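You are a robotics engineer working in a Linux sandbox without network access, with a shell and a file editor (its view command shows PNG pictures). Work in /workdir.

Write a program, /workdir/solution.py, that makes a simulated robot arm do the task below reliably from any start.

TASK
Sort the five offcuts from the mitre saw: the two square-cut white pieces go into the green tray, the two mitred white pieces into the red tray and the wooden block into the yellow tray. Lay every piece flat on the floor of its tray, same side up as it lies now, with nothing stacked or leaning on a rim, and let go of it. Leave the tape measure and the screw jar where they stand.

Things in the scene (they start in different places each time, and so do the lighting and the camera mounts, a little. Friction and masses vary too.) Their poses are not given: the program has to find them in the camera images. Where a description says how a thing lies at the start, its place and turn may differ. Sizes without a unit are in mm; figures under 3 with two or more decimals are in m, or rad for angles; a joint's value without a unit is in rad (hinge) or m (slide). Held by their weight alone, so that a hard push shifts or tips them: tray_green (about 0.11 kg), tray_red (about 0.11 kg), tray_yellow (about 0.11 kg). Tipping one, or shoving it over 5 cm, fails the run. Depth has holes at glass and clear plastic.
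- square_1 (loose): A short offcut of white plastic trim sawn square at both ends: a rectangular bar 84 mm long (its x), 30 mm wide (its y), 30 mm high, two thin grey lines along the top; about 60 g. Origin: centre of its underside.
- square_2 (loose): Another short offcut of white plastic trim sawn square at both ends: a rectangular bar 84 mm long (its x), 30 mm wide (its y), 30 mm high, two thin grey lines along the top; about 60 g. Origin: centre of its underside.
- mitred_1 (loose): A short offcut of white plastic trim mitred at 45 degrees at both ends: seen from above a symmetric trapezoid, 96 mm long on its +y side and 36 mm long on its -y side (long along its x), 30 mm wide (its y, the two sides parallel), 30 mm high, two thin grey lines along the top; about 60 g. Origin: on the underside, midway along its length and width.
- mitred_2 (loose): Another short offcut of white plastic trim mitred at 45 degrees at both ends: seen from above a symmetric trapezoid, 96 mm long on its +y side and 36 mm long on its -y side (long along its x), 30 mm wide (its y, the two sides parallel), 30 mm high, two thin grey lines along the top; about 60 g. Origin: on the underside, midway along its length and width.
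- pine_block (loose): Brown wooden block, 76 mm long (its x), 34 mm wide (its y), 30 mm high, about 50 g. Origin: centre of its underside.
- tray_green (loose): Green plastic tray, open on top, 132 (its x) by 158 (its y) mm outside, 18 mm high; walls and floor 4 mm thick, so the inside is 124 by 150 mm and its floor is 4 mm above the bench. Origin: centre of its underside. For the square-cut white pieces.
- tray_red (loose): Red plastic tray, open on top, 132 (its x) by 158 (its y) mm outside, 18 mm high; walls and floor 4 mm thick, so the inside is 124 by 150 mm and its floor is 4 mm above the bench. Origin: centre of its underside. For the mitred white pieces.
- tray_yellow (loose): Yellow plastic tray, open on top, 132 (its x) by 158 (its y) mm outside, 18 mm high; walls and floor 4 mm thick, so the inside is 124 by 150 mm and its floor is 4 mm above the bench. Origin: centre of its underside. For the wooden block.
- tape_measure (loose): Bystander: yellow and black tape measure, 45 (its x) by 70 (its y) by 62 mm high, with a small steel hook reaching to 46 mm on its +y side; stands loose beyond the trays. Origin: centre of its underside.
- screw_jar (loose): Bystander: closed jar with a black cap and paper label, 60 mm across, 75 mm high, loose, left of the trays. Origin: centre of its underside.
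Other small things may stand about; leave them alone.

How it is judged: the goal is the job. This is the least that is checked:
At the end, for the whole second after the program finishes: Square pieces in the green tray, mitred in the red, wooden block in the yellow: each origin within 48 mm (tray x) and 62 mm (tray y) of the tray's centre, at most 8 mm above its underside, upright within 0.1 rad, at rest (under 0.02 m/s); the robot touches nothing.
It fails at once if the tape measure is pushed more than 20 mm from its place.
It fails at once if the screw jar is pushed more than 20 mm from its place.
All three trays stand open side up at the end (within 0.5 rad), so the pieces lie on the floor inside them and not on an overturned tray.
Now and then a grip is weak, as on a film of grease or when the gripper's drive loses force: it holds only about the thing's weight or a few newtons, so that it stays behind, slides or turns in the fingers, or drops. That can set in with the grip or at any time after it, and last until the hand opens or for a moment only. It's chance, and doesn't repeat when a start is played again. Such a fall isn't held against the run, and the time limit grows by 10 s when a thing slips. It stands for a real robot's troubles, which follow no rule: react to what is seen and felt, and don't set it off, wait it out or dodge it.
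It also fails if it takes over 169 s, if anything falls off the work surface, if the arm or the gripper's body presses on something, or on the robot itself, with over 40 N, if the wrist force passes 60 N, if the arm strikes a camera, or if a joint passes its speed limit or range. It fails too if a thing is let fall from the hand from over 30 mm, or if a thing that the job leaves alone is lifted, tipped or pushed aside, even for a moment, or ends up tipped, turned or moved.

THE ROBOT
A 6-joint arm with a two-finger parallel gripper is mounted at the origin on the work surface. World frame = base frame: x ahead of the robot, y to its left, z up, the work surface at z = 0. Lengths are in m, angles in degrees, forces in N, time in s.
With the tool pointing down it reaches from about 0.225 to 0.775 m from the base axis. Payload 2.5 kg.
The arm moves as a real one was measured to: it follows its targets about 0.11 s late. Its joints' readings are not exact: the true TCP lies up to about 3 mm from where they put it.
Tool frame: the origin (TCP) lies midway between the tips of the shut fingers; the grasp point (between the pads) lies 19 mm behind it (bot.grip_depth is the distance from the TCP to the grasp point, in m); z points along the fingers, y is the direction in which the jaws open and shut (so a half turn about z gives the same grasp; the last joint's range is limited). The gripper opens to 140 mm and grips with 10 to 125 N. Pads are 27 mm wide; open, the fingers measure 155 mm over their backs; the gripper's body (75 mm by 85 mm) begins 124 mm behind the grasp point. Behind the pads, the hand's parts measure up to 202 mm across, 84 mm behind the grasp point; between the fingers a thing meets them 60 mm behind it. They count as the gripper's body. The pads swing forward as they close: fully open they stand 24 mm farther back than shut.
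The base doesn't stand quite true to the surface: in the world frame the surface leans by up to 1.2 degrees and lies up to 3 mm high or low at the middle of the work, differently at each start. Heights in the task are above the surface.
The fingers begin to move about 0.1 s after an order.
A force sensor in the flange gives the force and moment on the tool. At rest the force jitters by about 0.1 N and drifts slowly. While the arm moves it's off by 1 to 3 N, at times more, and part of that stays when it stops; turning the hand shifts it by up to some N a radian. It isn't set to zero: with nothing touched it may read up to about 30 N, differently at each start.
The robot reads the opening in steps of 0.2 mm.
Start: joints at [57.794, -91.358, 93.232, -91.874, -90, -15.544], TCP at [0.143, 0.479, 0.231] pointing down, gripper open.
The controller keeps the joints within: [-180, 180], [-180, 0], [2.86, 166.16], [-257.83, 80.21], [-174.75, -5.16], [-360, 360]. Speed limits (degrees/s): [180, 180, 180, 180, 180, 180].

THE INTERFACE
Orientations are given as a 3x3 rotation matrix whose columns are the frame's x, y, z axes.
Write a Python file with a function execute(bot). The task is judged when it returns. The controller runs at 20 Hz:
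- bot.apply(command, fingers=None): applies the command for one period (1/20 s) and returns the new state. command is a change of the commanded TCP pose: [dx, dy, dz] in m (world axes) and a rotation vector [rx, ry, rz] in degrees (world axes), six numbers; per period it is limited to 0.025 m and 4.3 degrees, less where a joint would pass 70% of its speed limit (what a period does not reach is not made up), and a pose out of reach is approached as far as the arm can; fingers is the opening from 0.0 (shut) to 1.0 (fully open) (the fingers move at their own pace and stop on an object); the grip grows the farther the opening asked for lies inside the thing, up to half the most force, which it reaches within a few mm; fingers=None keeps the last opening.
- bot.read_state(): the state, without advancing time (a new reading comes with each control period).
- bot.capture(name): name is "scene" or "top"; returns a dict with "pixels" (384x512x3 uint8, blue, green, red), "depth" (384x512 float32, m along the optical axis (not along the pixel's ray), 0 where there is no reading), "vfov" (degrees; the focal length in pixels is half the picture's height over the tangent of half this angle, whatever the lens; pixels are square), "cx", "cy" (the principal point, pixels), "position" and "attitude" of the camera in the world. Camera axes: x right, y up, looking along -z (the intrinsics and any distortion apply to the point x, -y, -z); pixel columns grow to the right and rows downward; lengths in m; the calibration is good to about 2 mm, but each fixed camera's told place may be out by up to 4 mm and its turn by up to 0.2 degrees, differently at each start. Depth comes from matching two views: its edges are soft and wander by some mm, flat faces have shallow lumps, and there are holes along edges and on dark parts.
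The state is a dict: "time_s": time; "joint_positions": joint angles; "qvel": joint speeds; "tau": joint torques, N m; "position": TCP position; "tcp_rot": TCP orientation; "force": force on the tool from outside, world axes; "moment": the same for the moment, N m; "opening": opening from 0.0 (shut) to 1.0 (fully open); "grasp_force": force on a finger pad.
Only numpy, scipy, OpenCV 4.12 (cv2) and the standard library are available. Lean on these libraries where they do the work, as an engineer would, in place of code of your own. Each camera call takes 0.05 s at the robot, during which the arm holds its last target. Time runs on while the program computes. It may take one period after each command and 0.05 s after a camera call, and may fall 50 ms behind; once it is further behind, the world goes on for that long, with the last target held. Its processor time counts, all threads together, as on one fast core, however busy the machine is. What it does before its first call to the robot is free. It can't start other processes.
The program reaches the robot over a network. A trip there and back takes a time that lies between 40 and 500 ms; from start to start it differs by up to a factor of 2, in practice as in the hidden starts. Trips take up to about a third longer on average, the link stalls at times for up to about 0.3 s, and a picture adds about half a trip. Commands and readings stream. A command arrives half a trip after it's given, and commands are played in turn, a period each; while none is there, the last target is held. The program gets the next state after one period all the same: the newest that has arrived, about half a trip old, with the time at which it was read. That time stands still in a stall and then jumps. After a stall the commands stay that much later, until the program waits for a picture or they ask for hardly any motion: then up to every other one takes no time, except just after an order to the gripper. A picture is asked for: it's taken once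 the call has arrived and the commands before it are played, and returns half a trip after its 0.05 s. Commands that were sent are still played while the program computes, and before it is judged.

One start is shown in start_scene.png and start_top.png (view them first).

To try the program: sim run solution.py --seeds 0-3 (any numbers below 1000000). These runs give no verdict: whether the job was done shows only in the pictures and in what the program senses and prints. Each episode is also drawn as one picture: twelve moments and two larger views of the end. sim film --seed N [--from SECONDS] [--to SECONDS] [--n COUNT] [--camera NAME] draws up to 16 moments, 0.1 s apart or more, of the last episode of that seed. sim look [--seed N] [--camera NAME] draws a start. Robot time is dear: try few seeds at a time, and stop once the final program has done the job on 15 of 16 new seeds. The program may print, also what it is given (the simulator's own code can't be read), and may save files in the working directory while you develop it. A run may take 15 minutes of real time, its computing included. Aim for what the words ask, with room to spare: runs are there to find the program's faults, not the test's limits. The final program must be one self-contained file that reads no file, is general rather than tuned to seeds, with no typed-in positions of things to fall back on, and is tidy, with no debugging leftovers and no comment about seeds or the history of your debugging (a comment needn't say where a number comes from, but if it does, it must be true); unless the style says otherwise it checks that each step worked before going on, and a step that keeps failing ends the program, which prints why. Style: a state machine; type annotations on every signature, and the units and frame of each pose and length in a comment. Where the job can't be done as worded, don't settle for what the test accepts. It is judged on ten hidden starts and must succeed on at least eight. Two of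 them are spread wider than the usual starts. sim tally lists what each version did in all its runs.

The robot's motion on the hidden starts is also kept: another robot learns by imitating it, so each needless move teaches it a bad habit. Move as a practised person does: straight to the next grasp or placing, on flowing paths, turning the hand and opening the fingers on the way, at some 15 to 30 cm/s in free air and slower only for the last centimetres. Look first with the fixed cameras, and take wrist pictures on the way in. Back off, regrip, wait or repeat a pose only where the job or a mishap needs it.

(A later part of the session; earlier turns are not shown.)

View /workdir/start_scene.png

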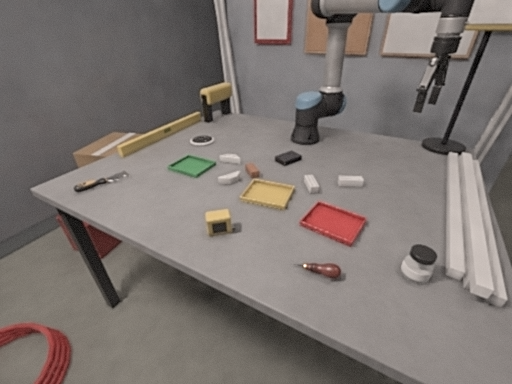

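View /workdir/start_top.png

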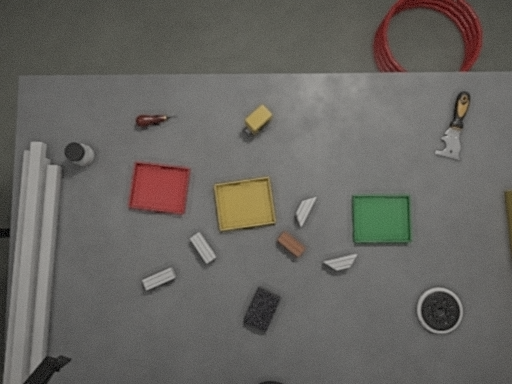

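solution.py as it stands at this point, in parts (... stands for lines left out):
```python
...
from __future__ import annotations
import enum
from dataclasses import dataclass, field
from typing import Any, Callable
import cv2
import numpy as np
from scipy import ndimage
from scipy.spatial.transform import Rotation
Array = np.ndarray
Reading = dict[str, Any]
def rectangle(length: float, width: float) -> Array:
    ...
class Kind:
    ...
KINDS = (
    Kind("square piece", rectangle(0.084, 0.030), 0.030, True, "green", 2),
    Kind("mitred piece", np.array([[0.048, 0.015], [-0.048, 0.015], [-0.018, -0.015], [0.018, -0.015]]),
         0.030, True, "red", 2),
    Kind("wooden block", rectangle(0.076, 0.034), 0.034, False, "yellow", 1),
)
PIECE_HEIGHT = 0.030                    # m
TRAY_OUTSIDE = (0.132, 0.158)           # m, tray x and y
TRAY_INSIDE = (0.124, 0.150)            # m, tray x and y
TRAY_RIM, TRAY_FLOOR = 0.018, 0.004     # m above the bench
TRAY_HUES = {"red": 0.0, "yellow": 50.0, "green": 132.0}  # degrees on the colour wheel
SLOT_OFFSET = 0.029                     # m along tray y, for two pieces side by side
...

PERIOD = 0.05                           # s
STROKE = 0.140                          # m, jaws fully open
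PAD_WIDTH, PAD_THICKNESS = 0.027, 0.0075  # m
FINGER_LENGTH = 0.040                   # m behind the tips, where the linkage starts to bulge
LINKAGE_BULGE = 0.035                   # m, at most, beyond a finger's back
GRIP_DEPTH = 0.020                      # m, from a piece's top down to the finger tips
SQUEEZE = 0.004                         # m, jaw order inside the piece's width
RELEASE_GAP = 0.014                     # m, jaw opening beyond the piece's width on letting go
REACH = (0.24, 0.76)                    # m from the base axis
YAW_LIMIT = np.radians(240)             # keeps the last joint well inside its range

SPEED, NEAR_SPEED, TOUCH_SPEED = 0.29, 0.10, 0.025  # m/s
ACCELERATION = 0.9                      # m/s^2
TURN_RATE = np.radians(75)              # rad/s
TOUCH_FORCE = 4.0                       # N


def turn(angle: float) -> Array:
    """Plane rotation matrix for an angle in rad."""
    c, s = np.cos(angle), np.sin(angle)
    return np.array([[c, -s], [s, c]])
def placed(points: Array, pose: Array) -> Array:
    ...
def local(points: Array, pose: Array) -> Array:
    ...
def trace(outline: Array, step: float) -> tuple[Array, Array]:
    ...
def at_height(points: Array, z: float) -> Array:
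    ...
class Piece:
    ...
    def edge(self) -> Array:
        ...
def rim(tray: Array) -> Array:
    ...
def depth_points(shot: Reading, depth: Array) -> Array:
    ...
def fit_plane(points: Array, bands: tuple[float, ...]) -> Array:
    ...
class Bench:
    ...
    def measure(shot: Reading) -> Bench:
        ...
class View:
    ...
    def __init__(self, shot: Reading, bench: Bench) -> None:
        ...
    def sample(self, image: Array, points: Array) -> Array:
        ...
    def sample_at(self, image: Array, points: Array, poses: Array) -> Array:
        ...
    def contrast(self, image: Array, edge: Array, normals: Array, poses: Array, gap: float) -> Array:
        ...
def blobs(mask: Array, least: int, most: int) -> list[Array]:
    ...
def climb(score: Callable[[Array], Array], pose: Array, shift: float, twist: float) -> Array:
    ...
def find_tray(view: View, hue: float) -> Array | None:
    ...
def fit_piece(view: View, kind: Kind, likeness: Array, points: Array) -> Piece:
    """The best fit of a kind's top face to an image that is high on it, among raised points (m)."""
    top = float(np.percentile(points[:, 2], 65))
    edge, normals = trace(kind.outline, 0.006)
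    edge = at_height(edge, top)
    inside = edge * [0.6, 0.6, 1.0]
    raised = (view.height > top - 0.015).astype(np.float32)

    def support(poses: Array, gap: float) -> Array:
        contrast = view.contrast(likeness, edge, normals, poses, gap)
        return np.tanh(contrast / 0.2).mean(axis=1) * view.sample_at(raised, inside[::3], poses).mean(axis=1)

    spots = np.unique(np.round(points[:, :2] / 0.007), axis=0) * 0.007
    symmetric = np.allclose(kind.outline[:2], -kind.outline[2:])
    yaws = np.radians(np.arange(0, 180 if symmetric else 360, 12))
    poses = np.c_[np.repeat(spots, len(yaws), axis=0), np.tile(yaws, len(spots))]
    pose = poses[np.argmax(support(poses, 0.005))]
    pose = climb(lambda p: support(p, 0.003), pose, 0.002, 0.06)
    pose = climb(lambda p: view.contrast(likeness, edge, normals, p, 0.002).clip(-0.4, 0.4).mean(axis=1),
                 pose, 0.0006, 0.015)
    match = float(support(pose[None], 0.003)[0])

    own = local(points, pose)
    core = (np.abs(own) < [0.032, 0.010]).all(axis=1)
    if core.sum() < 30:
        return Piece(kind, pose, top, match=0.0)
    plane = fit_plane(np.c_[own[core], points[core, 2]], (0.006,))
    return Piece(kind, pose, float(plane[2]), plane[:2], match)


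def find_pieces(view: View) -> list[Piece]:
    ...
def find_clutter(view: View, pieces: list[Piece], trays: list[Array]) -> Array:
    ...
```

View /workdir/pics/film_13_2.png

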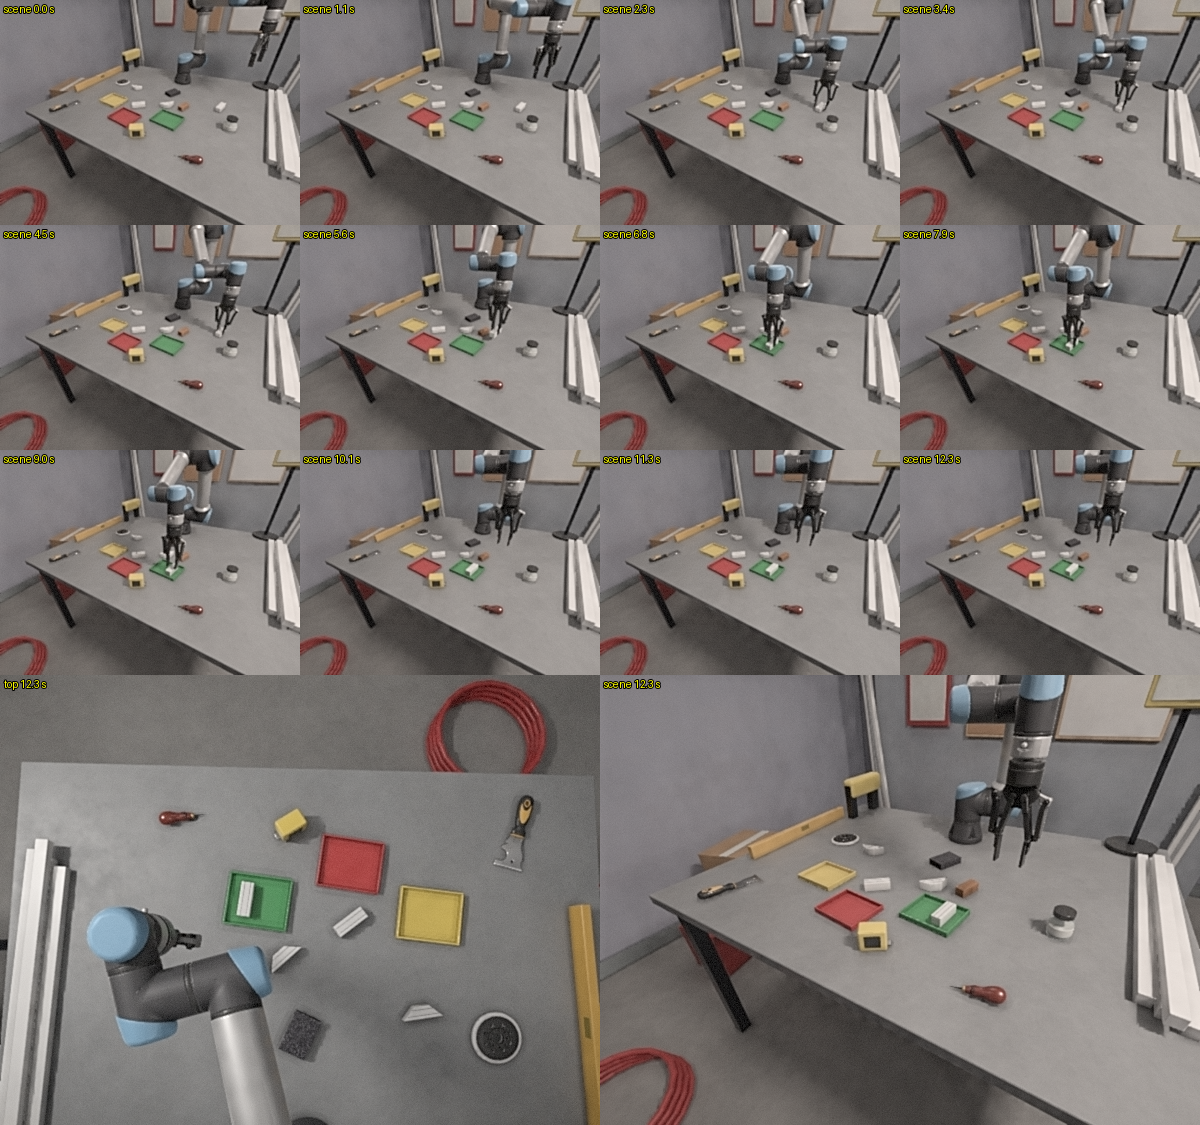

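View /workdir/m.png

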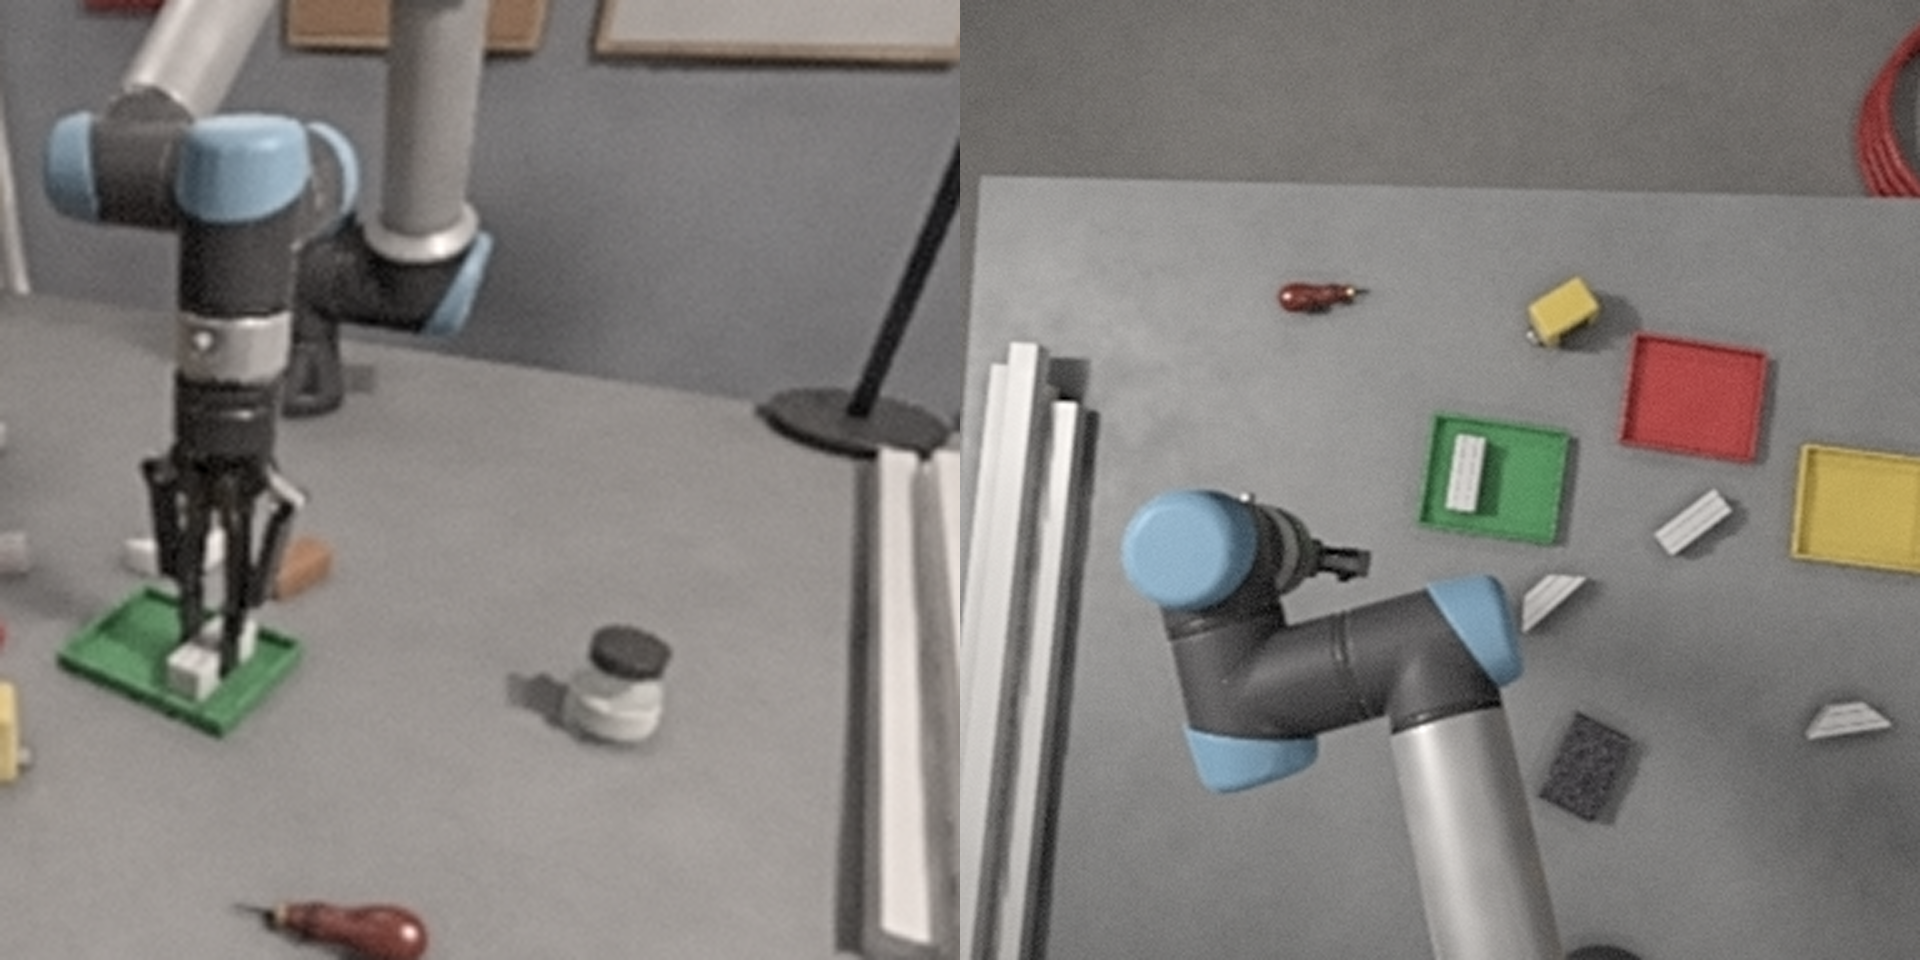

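```bash
cd /workdir; python3 - <<'E'
s=open('lib.py').read()
def rep(a,b):
    global s
    assert s.count(a)==1,a
    s=s.replace(a,b)
rep("SQUEEZE = 0.004                         # m, jaw order inside the piece's width",
    "SQUEEZE = 0.0013                        # m, jaw order inside the piece's width: a light grip, which\n                                        # lets a piece slide before a bump can overload the wrist")
rep("SPEED, NEAR_SPEED, TOUCH_SPEED = 0.29, 0.10, 0.025  # m/s","SPEED, NEAR_SPEED, TOUCH_SPEED = 0.29, 0.10, 0.007  # m/s")
rep("TOUCH_FORCE = 4.0                       # N","TOUCH_FORCE, BUMP_FORCE = 3.5, 12.0     # N\nFIRM_GRIP = 7.0                         # N on a pad\nMOST_TRIES = 4                          # failures of one step before giving up\nTIME_BUDGET = 155.0                     # s")
rep("REACH = (0.23, 0.775)","WRIST_OFFSETS = (0.100, 0.133)          # m, from the tool axis back and sideways to the forearm's end\nREACH = (0.23, 0.775)")
a=s.index("            outward = np.array([np.cos(bearing)"); b=s.index("            options.append((travel_time(hand, pose) + 50")
s=s[:a]+'''            # Balls (ahead, left, height, radius), in the plane of the arm, that cover hand, wrist and forearm.
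            ahead = np.sqrt(r ** 2 - side ** 2)
            balls = np.array([(ahead, side, z + up, size) for up, size in ((0, 0.04), (0.1, 0.07), (0.25, 0.05), (0.42, 0.05))]
                             + [(ahead - back, left, z + 0.4, 0.07) for left in (side, side / 2)]
                             + [(along, -0.01, z + 0.42, 0.07) for along in np.linspace(0.0, ahead - back, 6)])
            centres = balls[:, :2] @ turn(bearing - np.arcsin(side / r)).T
            scale = eye[2] / (eye[2] - balls[:, 2])
            shadows = eye[:2] + (centres - eye[:2]) * scale[:, None]
            gap = (np.linalg.norm(shadows - targets[:, None, :2], axis=2) - balls[:, 3] * scale).min()
            pose = np.array([r * np.cos(bearing), r * np.sin(bearing), z, hand[3]])
'''+s[b:]
rep("    z = 0.16\n","    z = 0.14\n    back, side = WRIST_OFFSETS\n")
rep("def pace(path: Array, end_speed: float) -> Array:","def pace(path: Array) -> Array:")
rep("from rest to an end speed (m/s), slowing for bends and turns.","from rest to rest, slowing for bends, turns and a low end.")
rep("np.where(s[-1] - s < 0.025, NEAR_SPEED, SPEED))","np.where((s[-1] - s < 0.025) & (path[-1, 2] < 0.1), NEAR_SPEED, SPEED))")
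rep("    limit[0], limit[-1] = 0.0, end_speed\n","    limit[[0, -1]] = 0.0\n")
rep('''def plan_path(start: Array, end: Array, obstacles: Array, hang: float) -> Array:
    """Closely spaced hand poses on an arch: up out of the clutter, across while turning, and down."""
''','''def plan_path(start: Array, end: Array, obstacles: Array, hang: float) -> Array:
    """Closely spaced hand poses on an arch: up out of the clutter, across while turning, and down."""
''')
rep('''    return Piece(kind, pose, float(plane[2]), plane[:2], match)
''','''    top, slope = float(plane[2]), plane[:2] * [1, 0]  # soft depth edges spoil the slope across the piece
    return Piece(kind, pose, top, slope, match)
''')
rep('''    @property
    def push(self)''','''    @property
    def grip(self) -> float:
        """Force on a finger pad (N)."""
        return self.state["grasp_force"]

    @property
    def push(self)''')
s+='''

# ---------------------------------------------------------- the state machine

class State(enum.Enum):
    LOOK = enum.auto()      # find trays and pieces with the top camera
    CHOOSE = enum.auto()    # decide on the next piece and its grasp
    REACH = enum.auto()     # bring the open fingers around it
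    GRIP = enum.auto()
    CARRY = enum.auto()     # to just above the tray's floor
    SET_DOWN = enum.auto()  # feel for the floor
    RELEASE = enum.auto()
    WITHDRAW = enum.auto()  # out of the camera's way
    DONE = enum.auto()


class GiveUp(Exception):
    """The job cannot be finished; the message says why."""


def wall_gap(piece: Piece, tray: Array) -> float:
    """Least distance (m) from a piece to the inside of a tray's walls; negative if it reaches past them."""
    corners = local(placed(piece.kind.outline, piece.pose), tray)
    return float((np.array(TRAY_INSIDE) / 2 - np.abs(corners)).min())


def support_height(piece: Piece, trays: list[Array]) -> float | None:
    """Height (m) of the bench or tray floor that a piece lies flat on; None if it leans or is stacked."""
    floor = TRAY_FLOOR if any(wall_gap(piece, tray) > -0.004 for tray in trays) else 0.0
    rims = np.vstack([rim(tray) for tray in trays])
    near_rim = box_distance(local(rims, piece.pose), piece.kind.outline[:, 0].max(), piece.kind.width / 2).min() < 0.002
    excess = piece.top - PIECE_HEIGHT - floor
    flat = excess < 0.002 and abs(piece.slope[0]) < 0.14 if near_rim else excess < 0.006
    return floor if flat else None


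class Sorter:
    def __init__(self, bot: Any) -> None:
        self.bot = bot
        self.shot: Reading | None = bot.capture("top")  # taken but not yet looked at
        self.bench = Bench.measure(self.shot)
        self.arm = Arm(bot, self.bench)
        self.eye = np.zeros(3)                # m, the top camera
        self.trays: dict[str, Array] = {}     # poses (x, y, yaw) by colour
        self.clutter: Array | None = None     # points (m) on the things to be left alone
        self.waiting: list[Piece] = []        # still to be moved
        self.laid: list[Piece] = []           # in their trays
        self.confirmed = False                # nothing has been moved since all were seen
        self.doubts: list[Array] = []         # places (x, y) that the next picture must show
        self.grasp: Grasp | None = None
        self.spot = np.zeros(3)               # pose (x, y, yaw) where the piece in hand is to lie
        self.jaws = STROKE                    # m, opening ordered while gripping
        self.free_push = 0.0                  # N, the sensor's reading with nothing touched
        self.laid_well = False
        self.failures: dict[str, int] = {}

    def run(self) -> None:
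        handlers = {State.LOOK: self.look, State.CHOOSE: self.choose, State.REACH: self.reach,
                    State.GRIP: self.grip, State.CARRY: self.carry, State.SET_DOWN: self.set_down,
                    State.RELEASE: self.release, State.WITHDRAW: self.withdraw}
        state = State.LOOK
        while state is not State.DONE:
            state = handlers[state]()

    # Helpers

    def fail(self, why: str) -> None:
        """Note a failed step; give up when it keeps failing."""
        self.failures[why] = self.failures.get(why, 0) + 1
        print(f"{self.arm.state['time_s']:.1f} s: {why}")
        if self.failures[why] >= MOST_TRIES:
            raise GiveUp(f"{why}, {MOST_TRIES} times")

    def obstacles(self, but: Piece | None = None) -> Array:
        """Points (m) on everything that stands on the bench, but for one piece."""
        return np.vstack([self.clutter] + [rim(tray) for tray in self.trays.values()]
                         + [piece.edge() for piece in self.waiting + self.laid if piece is not but])

    def lost(self) -> bool:
        """Whether the jaws have closed to their order on nothing."""
        return self.arm.grip < 0.5 and self.arm.opening < self.jaws + 0.0005

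    def floor_height(self) -> float:
        """TCP height (m) at which the piece in hand should meet its tray's floor."""
        return TRAY_FLOOR + self.grasp.hang

    def mishap(self, why: str, place: Array) -> State:
        """Note that the piece in question is no longer accounted for, and go to look for it near a place (m)."""
        self.doubts.append(place[:2].copy())
        self.fail(f"{self.grasp.piece.kind.name}: {why}")
        return State.WITHDRAW

    def sort_out(self, pieces: list[Piece]) -> None:
        """Split pieces into those that lie as they should and those that must be moved."""
        self.waiting, self.laid = [], []
        for piece in pieces:
            support = support_height(piece, list(self.trays.values()))
            if support is not None:
                piece.top, piece.slope = support + PIECE_HEIGHT, np.zeros(2)
            home = support is not None and wall_gap(piece, self.trays[piece.kind.tray]) > -0.004
            (self.laid if home else self.waiting).append(piece)
        for piece in list(self.laid):  # one that fell into its tray may leave no room for its fellow
            if any(other.kind is piece.kind for other in self.waiting):
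                fixed = np.vstack([rim(self.trays[piece.kind.tray]), piece.edge()])
                if plan_spot(piece.kind, self.trays[piece.kind.tray], fixed, self.arm.pose)[1] < 0.007:
                    self.laid.remove(piece)
                    self.waiting.append(piece)

    # States

    def look(self) -> State:
        view = View(self.shot or self.bot.capture("top"), self.bench)
        self.shot, self.eye = None, view.eye
        for colour, hue in TRAY_HUES.items():
            if colour not in self.trays or not view.hides(rim(self.trays[colour])):
                pose = find_tray(view, hue)
                if pose is not None:
                    self.trays[colour] = pose
        pieces = [piece for piece in find_pieces(view) if not view.hides(piece.edge())]
        hidden = [piece for piece in self.waiting + self.laid if view.hides(piece.edge())
                  and all(np.linalg.norm(piece.pose[:2] - seen.pose[:2]) > 0.02 for seen in pieces)]
        pieces += hidden
        missing = [f"{colour} tray" for colour in TRAY_HUES if colour not in self.trays]
        missing += [kind.name for kind in KINDS if sum(piece.kind is kind for piece in pieces) != kind.count]
        if missing:
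            self.fail("cannot make out: " + ", ".join(missing))
            if self.clutter is None:
                return State.LOOK
            self.doubts += [piece.pose[:2] for piece in self.waiting + self.laid]
            return State.WITHDRAW
        if self.clutter is None:
            self.clutter = find_clutter(view, pieces, list(self.trays.values()))
        self.sort_out(pieces)
        self.doubts, self.confirmed = [], not hidden
        return State.CHOOSE

    def choose(self) -> State:
        if not self.waiting:
            if self.confirmed:
                return State.DONE
            self.doubts = [piece.pose[:2] for piece in self.laid]
            return State.WITHDRAW
        if self.arm.state["time_s"] > TIME_BUDGET:
            raise GiveUp("out of time")

        def cost(grasp: Grasp) -> float:
            """Seconds: near ones first, but hemmed-in ones last and any in a tray's way before all."""
            in_the_way = any(wall_gap(grasp.piece, tray) > -0.06 for tray in self.trays.values())
            return travel_time(self.arm.pose, grasp.hand) + 1000 * max(0.0, 0.010 - grasp.margin) - 5 * in_the_way

        self.grasp = min((plan_grasp(piece, self.obstacles(but=piece), self.arm.pose[3]) for piece in self.waiting),
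                         key=cost)
        name, distance = self.grasp.piece.kind.name, np.hypot(*self.grasp.hand[:2])
        if not REACH[0] < distance < REACH[1]:
            raise GiveUp(f"{name}: out of reach")
        if self.grasp.margin <= 0:
            raise GiveUp(f"{name}: no room for the fingers")
        return State.REACH

    def reach(self) -> State:
        arm, grasp = self.arm, self.grasp
        start = arm.pose
        poses = pace(plan_path(start, grasp.hand, self.obstacles(), 0.0))
        self.confirmed = False
        self.waiting.remove(grasp.piece)
        self.jaws = grasp.piece.kind.width - SQUEEZE
        pushes = [arm.push]
        for i, pose in enumerate(poses):
            clear_of_start = np.linalg.norm(pose[:3] - start[:3]) > 0.03 or i > len(poses) / 2
            closing = i >= len(poses) - 2  # the fingers start late, so order them as the hand settles
            arm.send(pose, self.jaws if closing else grasp.opening if clear_of_start else None)
            pushes.append(arm.push)
            if arm.push - np.median(pushes[-15:]) > BUMP_FORCE:
                arm.send(np.r_[arm.pose[:2], arm.pose[2] + 0.02, arm.pose[3]], grasp.opening)
                return self.mishap("the fingers met something on the way", grasp.hand)
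        return State.GRIP

    def grip(self) -> State:
        arm, width = self.arm, self.grasp.piece.kind.width
        arm.hold_until(lambda: self.lost() or (arm.grip > FIRM_GRIP and arm.opening < width + 0.003), 1.2)
        if arm.grip > FIRM_GRIP and arm.opening < width + 0.005:
            return State.CARRY
        if not self.lost() and arm.opening < width + 0.003:
            return State.CARRY
        arm.send(arm.pose, self.grasp.opening)
        arm.hold_until(lambda: arm.opening > self.grasp.opening - 0.003, 1.0)
        return self.mishap("not gripped", self.grasp.hand)

    def carry(self) -> State:
        arm, grasp, kind = self.arm, self.grasp, self.grasp.piece.kind
        obstacles = self.obstacles()
        self.spot, _ = plan_spot(kind, self.trays[kind.tray], obstacles, arm.pose)
        along = grasp.along * np.cos(grasp.hand[3] - grasp.piece.pose[2])  # m, along the hand's own x
        end = np.r_[placed(np.array([along, 0.0]), self.spot), self.floor_height() + 0.001, self.spot[2]]
        pushes = [arm.push]
        for pose in pace(plan_path(arm.pose, end, obstacles, grasp.hang)):
            arm.send(pose)
            if self.lost():
                place = arm.position
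                arm.brake()
                return self.mishap("slipped out of the fingers", place)
            if arm.position[2] > end[2] + 0.015:
                pushes.append(arm.push)
            self.free_push = float(np.median(pushes[-10:]))
            if arm.push - self.free_push > BUMP_FORCE and np.linalg.norm(pose[:2] - end[:2]) < 0.01:
                break
        return State.SET_DOWN

    def set_down(self) -> State:
        arm, floor = self.arm, self.floor_height()
        while arm.push - self.free_push < TOUCH_FORCE and not self.lost() and arm.pose[2] > floor - 0.007:
            arm.send(arm.pose - [0.0, 0.0, TOUCH_SPEED * PERIOD, 0.0])
        touched = arm.push - self.free_push >= TOUCH_FORCE
        self.laid_well = touched and not self.lost() and abs(arm.position[2] - floor) < 0.006
        return State.RELEASE

    def release(self) -> State:
        arm, piece = self.arm, self.grasp.piece
        opening = piece.kind.width + RELEASE_GAP
        eased = min(max(arm.pose[2], arm.position[2] - 0.0005), arm.pose[2] + 0.003)  # takes back the overshoot
        arm.send(np.r_[arm.pose[:2], eased, arm.pose[3]], opening)
        while not arm.hold_until(lambda: arm.opening > opening - 0.008, 1.5):
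            self.fail("the fingers do not open")
        if not self.laid_well:
            return self.mishap("did not meet the tray's floor as expected", self.spot)
        yaw = self.spot[2] + piece.pose[2] - self.grasp.hand[3]
        self.laid.append(Piece(piece.kind, np.r_[self.spot[:2], yaw], TRAY_FLOOR + PIECE_HEIGHT))
        return State.CHOOSE

    def withdraw(self) -> State:
        arm = self.arm
        end = plan_lookout(arm.pose, self.eye, np.array(self.doubts), 0.10)
        if np.linalg.norm(end[:3] - arm.pose[:3]) > 0.01:
            unknown = np.r_[arm.pose[:2], 0.045]  # the piece in doubt may stand right under the hand
            for pose in pace(plan_path(arm.pose, end, np.vstack([self.obstacles(), unknown]), 0.0)):
                arm.send(pose)
        return State.LOOK


def execute(bot: Any) -> None:
    try:
        Sorter(bot).run()
        print("All five pieces lie in their trays.")
    except GiveUp as reason:
        print(f"Stopped: {reason}.")
'''
open('solution.py','w').write(s)
E
cat > wrap.txt <<'E'

_exec=execute
def execute(bot):
    import pickle,time,os,traceback
    L={'log':[],'pics':[],'ev':[]};cur=[None]
    class B:
        grip_depth=bot.grip_depth
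        def read_state(s):return bot.read_state()
        def capture(s,n):
            c=bot.capture(n);L['pics'].append((bot.read_state()['time_s'],n,c));return c
        def apply(s,c,f=None):
            f=HOOK(cur[0],L,f)
            st=bot.apply(c,f);L['log'].append((L['ev'][-1][0],cur[0].arm.pose.copy(),f,st,cur[0].arm.position));return st
    def wrap(n):
        f=getattr(Sorter,n)
        def g(s):
            cur[0]=s;L['ev'].append((n,s.arm.state['time_s']))
            r=f(s);t=s.arm.state['time_s']
            if n=='choose' and r is State.REACH:print(f'{t:5.1f} pick {s.grasp.piece.kind.name} {np.round(s.grasp.hand,3)} open {s.grasp.opening:.3f} margin {s.grasp.margin:.3f} along {s.grasp.along:.3f}',end=' | ')
            if n=='grip':print(f'grip {s.arm.grip:.1f}N {s.arm.opening*1e3:.1f}',end=' | ')
            if n=='set_down':print(f'touch {(s.arm.position[2]-s.floor_height())*1e3:.1f}mm {s.arm.push-s.free_push:.1f}N grip {s.arm.grip:.1f}')
            if n=='look' and len(L['pics'])>1:print(f'{t:5.1f} look',r.name,[(p.kind.tray,round(wall_gap(p,s.trays[p.kind.tray])*1e3),round(p.match,2)) for p in s.laid],'waiting',[(p.kind.tray,p.pose.round(3).tolist(),round(p.top,3),round(p.match,2)) for p in s.waiting])
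            return r
        setattr(Sorter,n,g)
    for n in'look choose reach grip carry set_down release withdraw'.split():wrap(n)
    try:_exec(B())
    finally:
        k=f'{time.time_ns()%10**13//10**4}';print('log',k);os.makedirs('/workdir/logs',exist_ok=True)
        pickle.dump(L,open(f'/workdir/logs/{k}.pkl','wb'))
def HOOK(s,L,f):return f
E
cat solution.py wrap.txt > dev.py; sim run dev.py --seeds 0-3
```

```text
seed 0: ran (28.23 s, 0.45 s of it while the program computed)
  peaks (forces smoothed over 0.04 s; joint_speed as a share of its limit): {'wrist_N': 14.08, 'joint_speed': 0.38}
  printed:
      0.2 pick mitred piece [0.356 0.315 0.01  1.564] open 0.066 margin 0.018 along 0.000 | grip 17.5N 29.4 | touch 0.3mm 5.3N grip 18.2
      5.4 pick wooden block [0.546 0.095 0.01  0.148] open 0.070 margin 0.018 along 0.000 | grip 15.9N 33.4 | touch 0.0mm 5.5N grip 16.7
      9.2 pick square piece [ 0.481 -0.072  0.01  -1.305] open 0.066 margin 0.018 along 0.000 | grip 15.8N 29.4 | touch 0.2mm 6.8N grip 16.7
     13.9 pick mitred piece [ 0.421 -0.184  0.01  -0.298] open 0.066 margin 0.015 along 0.000 | grip 16.6N 29.4 | touch -0.2mm 5.9N grip 18.1
     19.0 pick square piece [ 0.359 -0.231  0.01  -0.528] open 0.066 margin 0.018 along 0.000 | grip 17.1N 29.4 | touch -5.4mm 1.3N grip 9.9
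    25.1 s: square piece: did not meet the tray's floor as expected
     26.4 look CHOOSE [('green', 20, 0.99), ('green', 17, 0.99), ('red', 12, 1.0), ('red', 11, 0.98), ('yellow', 23, 0.92)] waiting []
    All five pieces lie in their trays.
    log 210769178
seed 1: ran (26.27 s, 0.47 s of it while the program computed)
  peaks (forces smoothed over 0.04 s; joint_speed as a share of its limit): {'wrist_N': 33.85, 'joint_speed': 0.51}
  printed:
      0.1 pick mitred piece [ 0.44   0.295  0.01  -0.128] open 0.066 margin 0.018 along 0.000 | grip 16.1N 29.4 | touch 1.7mm 13.9N grip 17.5
      6.2 pick mitred piece [ 0.513 -0.169  0.01   0.574] open 0.066 margin 0.018 along 0.000 | grip 17.8N 29.4 | touch 0.8mm 5.3N grip 18.2
     10.0 pick square piece [ 0.367 -0.352  0.01   0.939] open 0.066 margin 0.018 along 0.000 | grip 16.1N 29.4 | touch 5.2mm 33.1N grip 18.1
     14.5 pick square piece [ 0.424 -0.115  0.01   0.504] open 0.066 margin 0.018 along 0.000 | grip 16.5N 29.4 | touch 0.9mm 6.8N grip 17.3
     18.9 pick wooden block [0.462 0.153 0.01  0.358] open 0.070 margin 0.018 along 0.000 | grip 19.0N 33.4 | touch 0.4mm 5.9N grip 19.6
     24.5 look CHOOSE [('green', 18, 1.0), ('green', 16, 0.94), ('red', 9, 0.99), ('red', 12, 0.99), ('yellow', 22, 0.81)] waiting []
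    All five pieces lie in their trays.
    log 210021100
seed 2: ran (27.25 s, 0.53 s of it while the program computed)
  peaks (forces smoothed over 0.04 s; joint_speed as a share of its limit): {'wrist_N': 16.08, 'joint_speed': 0.46}
  printed:
      0.1 pick square piece [ 0.335  0.372  0.01  -0.217] open 0.066 margin 0.018 along 0.000 | grip 15.1N 29.4 | touch -0.6mm 7.2N grip 16.0
      5.1 pick wooden block [ 0.435  0.169  0.01  -0.368] open 0.070 margin 0.018 along 0.000 | grip 14.9N 33.4 | touch -0.2mm 6.4N grip 15.9
     10.1 pick square piece [ 0.552 -0.098  0.01  -0.913] open 0.066 margin 0.018 along 0.000 | grip 14.9N 29.2 | touch 0.2mm 5.8N grip 15.6
     14.2 pick mitred piece [ 0.466  0.069  0.01  -0.83 ] open 0.066 margin 0.018 along 0.000 | grip 14.8N 29.4 | touch -0.2mm 4.0N grip 15.5
     18.3 pick mitred piece [ 0.334 -0.272  0.01  -1.409] open 0.066 margin 0.018 along 0.000 | grip 14.9N 29.4 | touch -0.4mm 4.2N grip 15.6
     25.4 look CHOOSE [('green', 19, 1.0), ('green', 17, 0.89), ('red', 14, 1.0), ('red', 10, 1.0), ('yellow', 21, 0.74)] waiting []
    All five pieces lie in their trays.
    log 209341469
seed 3: ran (27.71 s, 0.5 s of it while the program computed)
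  peaks (forces smoothed over 0.04 s; joint_speed as a share of its limit): {'wrist_N': 23.68, 'joint_speed': 0.48}
  printed:
      0.2 pick mitred piece [0.45  0.223 0.01  0.851] open 0.066 margin 0.018 along 0.000 | grip 15.0N 29.2 | touch -0.6mm 5.4N grip 15.2
      6.6 pick mitred piece [ 0.476 -0.246  0.01   0.033] open 0.066 margin 0.018 along 0.000 | grip 14.8N 29.2 | touch 0.2mm 6.1N grip 15.3
     10.9 pick square piece [ 0.421 -0.366  0.01  -1.462] open 0.066 margin 0.018 along 0.000 | grip 14.6N 29.2 | touch 0.6mm 9.7N grip 15.5
     15.7 pick wooden block [0.486 0.116 0.01  0.241] open 0.062 margin 0.014 along 0.000 | grip 14.7N 33.4 | touch 0.8mm 9.9N grip 15.8
     19.7 pick square piece [ 0.495  0.332  0.01  -1.127] open 0.066 margin 0.018 along 0.000 | grip 14.9N 29.2 | touch -0.6mm 7.8N grip 15.6
     25.9 look CHOOSE [('green', 19, 1.0), ('green', 16, 1.0), ('red', 12, 0.99), ('red', 14, 0.94), ('yellow', 24, 0.74)] waiting []
    All five pieces lie in their trays.
    log 209516806
seed 0 drawn, picture: /workdir/pics/film_17_0.png
seed 1 drawn, picture: /workdir/pics/film_17_1.png
seed 2 drawn, picture: /workdir/pics/film_17_2.png
seed 3 drawn, picture: /workdir/pics/film_17_3.png
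4 run
```

```bash
cd /workdir; cat > lg.py <<'E'
import pickle,numpy as np,sys
np.set_printoptions(suppress=True,precision=1,linewidth=200)
L=pickle.load(open(f'logs/{sys.argv[1]}.pkl','rb'));a,b=map(float,sys.argv[2:4])
for t,p,o,s,m in L['log']:
    if a<=s['time_s']<=b:print(t,round(s['time_s'],2),p*[1e3,1e3,1e3,57.3],m*1e3,s['force'],round(s['opening']*140,1),round(s['grasp_force'],1))
E
python3 lg.py 210769178 21.5 25.2 | awk 'NR%2'; echo; python3 lg.py 210021100 12.3 14.6
```

View /workdir/pics/film_17_0.png

```text
grip 21.5 [ 358.6 -231.4   10.   -30.3] [ 358.6 -231.4   16.6] [ 12.4  -4.3 -16.8] 66.1 0.0
grip 21.6 [ 358.6 -231.4   10.   -30.3] [ 358.5 -231.3   11.6] [ 12.9  -4.8 -16.2] 45.8 0.0
grip 21.7 [ 358.6 -231.4   10.   -30.3] [ 358.5 -231.4   10.2] [10.9 -3.3 -9.7] 29.4 17.1
carry 21.8 [ 358.6 -231.4   11.9  -30.3] [ 358.7 -231.6   10.2] [ 11.5  -3.5 -10.3] 29.4 17.5
carry 21.9 [ 358.8 -231.4   20.6  -30.2] [ 358.7 -231.6   10.3] [ 12.3  -4.5 -17.1] 29.4 16.1
carry 21.99 [ 362.7 -230.7   37.3  -29.2] [ 358.5 -231.2   12.1] [ 12.1  -4.6 -17.2] 29.4 16.1
carry 22.1 [ 377.4 -228.3   54.5  -27.7] [ 358.8 -231.1   20.2] [ 10.9  -5.3 -16.6] 29.5 10.7
carry 22.2 [ 402.5 -224.    65.1  -26. ] [ 363.2 -230.6   35.3] [ 10.2  -4.1 -16.9] 29.5 9.9
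carry 22.3 [ 430.5 -219.3   69.3  -24.3] [ 377.  -228.7   51.6] [ 12.   -3.9 -15.4] 29.5 9.9
carry 22.4 [ 458.9 -214.5   70.   -22.5] [ 400.  -225.1   63.1] [ 11.4  -3.2 -15.5] 29.5 9.9
carry 22.49 [ 487.3 -209.7   70.   -20.8] [ 427.  -220.5   68.5] [ 11.9  -3.6 -16.2] 29.5 9.9
carry 22.59 [ 515.7 -205.    70.   -19. ] [ 455.1 -215.7   70. ] [ 11.6  -3.1 -15.5] 29.5 9.9
carry 22.7 [ 544.1 -200.2   70.   -17.2] [ 483.4 -210.8   70.2] [ 13.1  -2.6 -16.2] 29.5 9.9
carry 22.8 [ 572.5 -195.4   70.   -15.5] [ 511.8 -206.    70.2] [ 12.6  -1.7 -16.6] 29.5 9.9
carry 22.9 [ 600.9 -190.6   69.9  -13.7] [ 540.3 -201.2   70.2] [ 12.7  -1.9 -16.1] 29.5 9.9
carry 23.0 [ 629.3 -185.8   69.1  -12. ] [ 568.7 -196.4   70.2] [ 11.7  -2.4 -15.8] 29.5 9.9
carry 23.1 [ 656.4 -181.3   66.4  -10.3] [ 597.2 -191.6   70.1] [ 12.2  -0.6 -15.9] 29.5 9.9
carry 23.2 [ 676.1 -177.9   61.    -9. ] [ 623.2 -187.2   69.4] [ 12.2  -0.8 -15.2] 29.5 9.9
carry 23.3 [ 684.3 -176.6   51.8   -8.3] [ 652.2 -182.3   66.7] [ 14.8  -0.7 -14.9] 29.5 9.9
carry 23.4 [ 684.9 -176.5   39.5   -8.2] [ 672.3 -178.7   61.3] [ 14.8  -0.6 -15.4] 29.5 9.9
carry 23.5 [ 684.9 -176.5   29.3   -8.2] [ 682.1 -176.9   52.4] [ 13.5  -0.3 -16.4] 29.5 9.9
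carry 23.6 [ 684.9 -176.5   19.9   -8.2] [ 684.4 -176.4   41.1] [ 13.8  -1.  -16.6] 29.5 9.9
carry 23.69 [ 684.9 -176.5   15.4   -8.2] [ 684.7 -176.4   30.5] [ 11.7  -1.4 -15.3] 29.5 9.9
set_down 23.8 [ 684.9 -176.5   14.7   -8.2] [ 684.7 -176.4   22.1] [ 13.4  -0.6 -17. ] 29.5 9.9
set_down 23.9 [ 684.9 -176.5   14.    -8.2] [ 684.6 -176.4   16.3] [ 13.3  -0.5 -16.7] 29.5 9.9
set_down 24.0 [ 684.9 -176.5   13.3   -8.2] [ 684.7 -176.4   14.7] [ 12.7  -0.8 -16.7] 29.5 9.9
set_down 24.1 [ 684.9 -176.5   12.6   -8.2] [ 684.8 -176.4   14. ] [ 13.3  -0.6 -15.1] 29.5 10.0
set_down 24.2 [ 684.9 -176.5   11.9   -8.2] [ 684.9 -176.4   13.4] [ 13.7  -0.7 -14.7] 29.5 9.9
set_down 24.3 [ 684.9 -176.5   11.2   -8.2] [ 684.9 -176.4   12.8] [ 13.8  -1.  -14.8] 29.5 9.9
set_down 24.4 [ 684.9 -176.5   10.5   -8.2] [ 684.9 -176.4   12.1] [ 13.6  -1.1 -14.4] 29.5 9.9
set_down 24.5 [ 684.9 -176.5    9.8   -8.2] [ 684.9 -176.4   11.4] [ 12.9  -1.  -14.5] 29.5 9.9
set_down 24.6 [ 684.9 -176.5    9.1   -8.2] [ 685.  -176.4   10.7] [ 13.3  -0.1 -14.1] 29.5 9.9
set_down 24.7 [ 684.9 -176.5    8.4   -8.2] [ 685.  -176.4   10. ] [ 12.5  -0.1 -14.5] 29.5 9.9
set_down 24.79 [ 684.9 -176.5    7.7   -8.2] [ 684.9 -176.4    9.3] [ 12.4  -0.2 -14.2] 29.7 9.9
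release 24.9 [ 684.9 -176.5    7.    -8.2] [ 685.  -176.4    8.6] [ 12.7  -0.3 -14.4] 29.7 9.9
release 25.0 [ 684.9 -176.5    8.1   -8.2] [ 684.9 -176.4    7.8] [ 12.9  -0.5 -14.6] 29.7 9.9
release 25.1 [ 684.9 -176.5    8.1   -8.2] [ 684.9 -176.4    7.5] [ 12.8  -1.  -15.6] 37.5 0.0
withdraw 25.2 [ 684.9 -176.5    9.9   -8.2] [ 684.9 -176.5    8. ] [ 13.1  -0.7 -15.8] 44.0 0.0

carry 12.34 [ 375.9 -346.1   61.5   52.2] [ 367.4 -351.5   36.4] [ -0.5 -10.7  -4.4] 29.4 16.3
carry 12.39 [ 383.5 -341.    64.5   51.1] [ 367.9 -351.5   44.3] [ -1.1 -11.3  -4. ] 29.4 16.3
carry 12.44 [ 393.1 -334.6   66.7   49.9] [ 369.1 -350.8   51. ] [ -2.1 -11.5  -3.4] 29.4 16.3
carry 12.49 [ 404.3 -327.2   68.2   48.4] [ 372.1 -348.9   56.3] [ -2.7 -10.8  -3.5] 29.4 16.3
carry 12.54 [ 416.2 -319.4   69.2   46.8] [ 377.1 -345.6   60.4] [ -2.7 -11.   -4. ] 29.4 16.3
carry 12.59 [ 428.1 -311.5   69.7   45.3] [ 384.4 -340.9   63.6] [-1.4 -9.7 -4.1] 29.4 16.3
carry 12.64 [ 440.1 -303.5   70.    43.7] [ 393.5 -334.8   65.9] [ -1.9 -10.3  -3.7] 29.4 16.3
carry 12.69 [ 452.1 -295.6   70.    42.2] [ 404.1 -327.9   67.7] [ -2.3 -10.2  -3.9] 29.4 16.3
carry 12.74 [ 464.  -287.7   70.    40.6] [ 415.5 -320.3   68.8] [ -2.5 -11.1  -3.4] 29.5 10.6
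carry 12.79 [ 476.  -279.8   70.    39. ] [ 427.2 -312.6   69.5] [ -2.1 -10.9  -3.9] 29.9 4.1
carry 12.84 [ 488.  -271.8   70.    37.5] [ 439.1 -304.7   69.8] [-1.7 -9.7 -4.3] 29.4 12.8
carry 12.89 [ 500.  -263.9   70.    35.9] [ 451.  -296.7   70. ] [ -1.  -10.5  -4.7] 29.2 15.0
carry 12.94 [ 511.9 -256.    70.    34.4] [ 462.9 -288.8   70. ] [-1.8 -9.7 -3.8] 29.2 15.0
carry 12.99 [ 523.9 -248.1   70.    32.8] [ 474.9 -280.9   70. ] [ -2.1 -11.5  -4.2] 29.2 15.0
carry 13.04 [ 535.9 -240.1   70.    31.2] [ 486.8 -273.    70. ] [-3.1 -9.8 -3.9] 29.2 15.0
carry 13.09 [ 547.8 -232.2   70.    29.7] [ 498.8 -265.    70. ] [-2.8 -8.9 -4.9] 29.2 15.0
carry 13.14 [ 559.8 -224.3   70.    28.1] [ 510.8 -257.1   70. ] [-3.3 -9.2 -3.9] 29.2 15.0
carry 13.19 [ 571.8 -216.3   70.    26.6] [ 522.7 -249.2   70.1] [ -4. -10.  -4.] 29.2 15.0
carry 13.24 [ 583.7 -208.4   70.    25. ] [ 534.7 -241.3   70.1] [-2.1 -9.9 -4.6] 29.2 15.0
carry 13.29 [ 595.7 -200.5   70.    23.4] [ 546.7 -233.4   70.1] [-3.3 -9.9 -4.5] 29.2 15.0
carry 13.34 [ 607.7 -192.6   70.    21.9] [ 558.7 -225.4   70.1] [ -3.2 -10.7  -4.6] 29.2 15.0
carry 13.39 [ 619.7 -184.6   70.    20.3] [ 570.6 -217.5   70.1] [-4.5 -9.1 -4.8] 29.2 15.0
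carry 13.44 [ 631.6 -176.7   69.8   18.8] [ 582.6 -209.6   70.1] [ -5.1 -10.4  -5.2] 29.2 15.0
carry 13.49 [ 643.6 -168.8   69.3   17.2] [ 594.6 -201.6   70.1] [ -5.5 -10.7  -4.2] 29.2 15.0
carry 13.54 [ 655.5 -160.9   68.1   15.6] [ 606.6 -193.7   70.1] [-4.9 -9.8 -4.1] 29.2 15.0
carry 13.59 [ 667.3 -153.1   65.9   14.1] [ 618.6 -185.8   70. ] [ -4.9 -11.2  -4.9] 29.2 15.0
carry 13.64 [ 678.4 -145.7   62.5   12.6] [ 630.5 -177.9   69.8] [ -4.5 -10.   -4.7] 29.2 15.0
carry 13.69 [ 687.9 -139.4   57.6   11.2] [ 642.5 -170.    69.1] [-4.6 -9.9 -4.7] 29.2 15.0
carry 13.74 [ 694.8 -134.9   51.5   10.1] [ 654.4 -162.1   67.9] [ -3.9 -10.1  -3. ] 29.2 15.0
carry 13.79 [ 698.7 -132.3   45.1    9.2] [ 666.  -154.5   65.6] [-3.7 -9.  -4. ] 29.2 15.0
carry 13.84 [ 700.4 -131.2   39.3    8.5] [ 676.8 -147.3   62.2] [-4.3 -8.8 -4.8] 29.2 15.0
carry 13.89 [ 700.8 -130.9   34.2    8.2] [ 685.8 -141.2   57.5] [-4.6 -9.5 -4.7] 29.2 15.0
carry 13.94 [ 700.9 -130.9   29.2    8.1] [ 692.5 -136.6   51.8] [-4.5 -8.8 -4.6] 29.2 15.0
carry 13.99 [ 700.9 -130.9   24.3    8.1] [ 696.7 -133.5   45.7] [-3.9 -9.5 -4.4] 29.2 15.0
carry 14.04 [ 700.9 -130.9   19.9    8.1] [ 699.  -131.9   40. ] [-5.1 -9.5 -3.8] 29.2 15.0
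carry 14.09 [ 700.9 -130.9   16.9    8.1] [ 700.  -131.1   34.6] [-5.5 -8.9 -4.2] 29.2 15.0
carry 14.14 [ 700.9 -130.9   15.4    8.1] [ 700.5 -130.9   29.6] [-5.7 -9.3 -4.3] 29.2 15.0
set_down 14.19 [ 700.9 -130.9   15.     8.1] [ 700.7 -130.8   24.9] [-4.7 -9.5 -4.1] 29.2 15.0
set_down 14.24 [ 700.9 -130.9   14.7    8.1] [ 700.7 -130.8   20.8] [-10.9  -6.4  28.6] 29.2 18.1
release 14.29 [ 700.9 -130.9   14.3    8.1] [ 701.4 -131.    19.2] [-11.5  -6.1  29.3] 29.2 18.2
release 14.34 [ 700.9 -130.9   17.3    8.1] [ 702.2 -131.3   19. ] [-12.3  -6.6  30.1] 29.2 18.4
release 14.39 [ 700.9 -130.9   17.3    8.1] [ 702.4 -131.3   18.7] [-11.4  -7.2  29.5] 29.2 18.6
release 14.44 [ 700.9 -130.9   17.3    8.1] [ 702.5 -131.3   18.4] [-4.2 -9.2  9.4] 29.2 16.8
release 14.49 [ 700.9 -130.9   17.3    8.1] [ 702.4 -131.3   18.7] [-6.2 -9.2 -4.1] 39.2 0.0
reach 14.54 [ 700.9 -130.9   17.3    8.1] [ 701.4 -131.    17.8] [-5.8 -9.  -3.9] 43.8 0.0
reach 14.59 [ 700.9 -130.9   19.2    8.1] [ 701.  -130.9   17.4] [-5.6 -9.1 -4. ] 44.0 0.0
```

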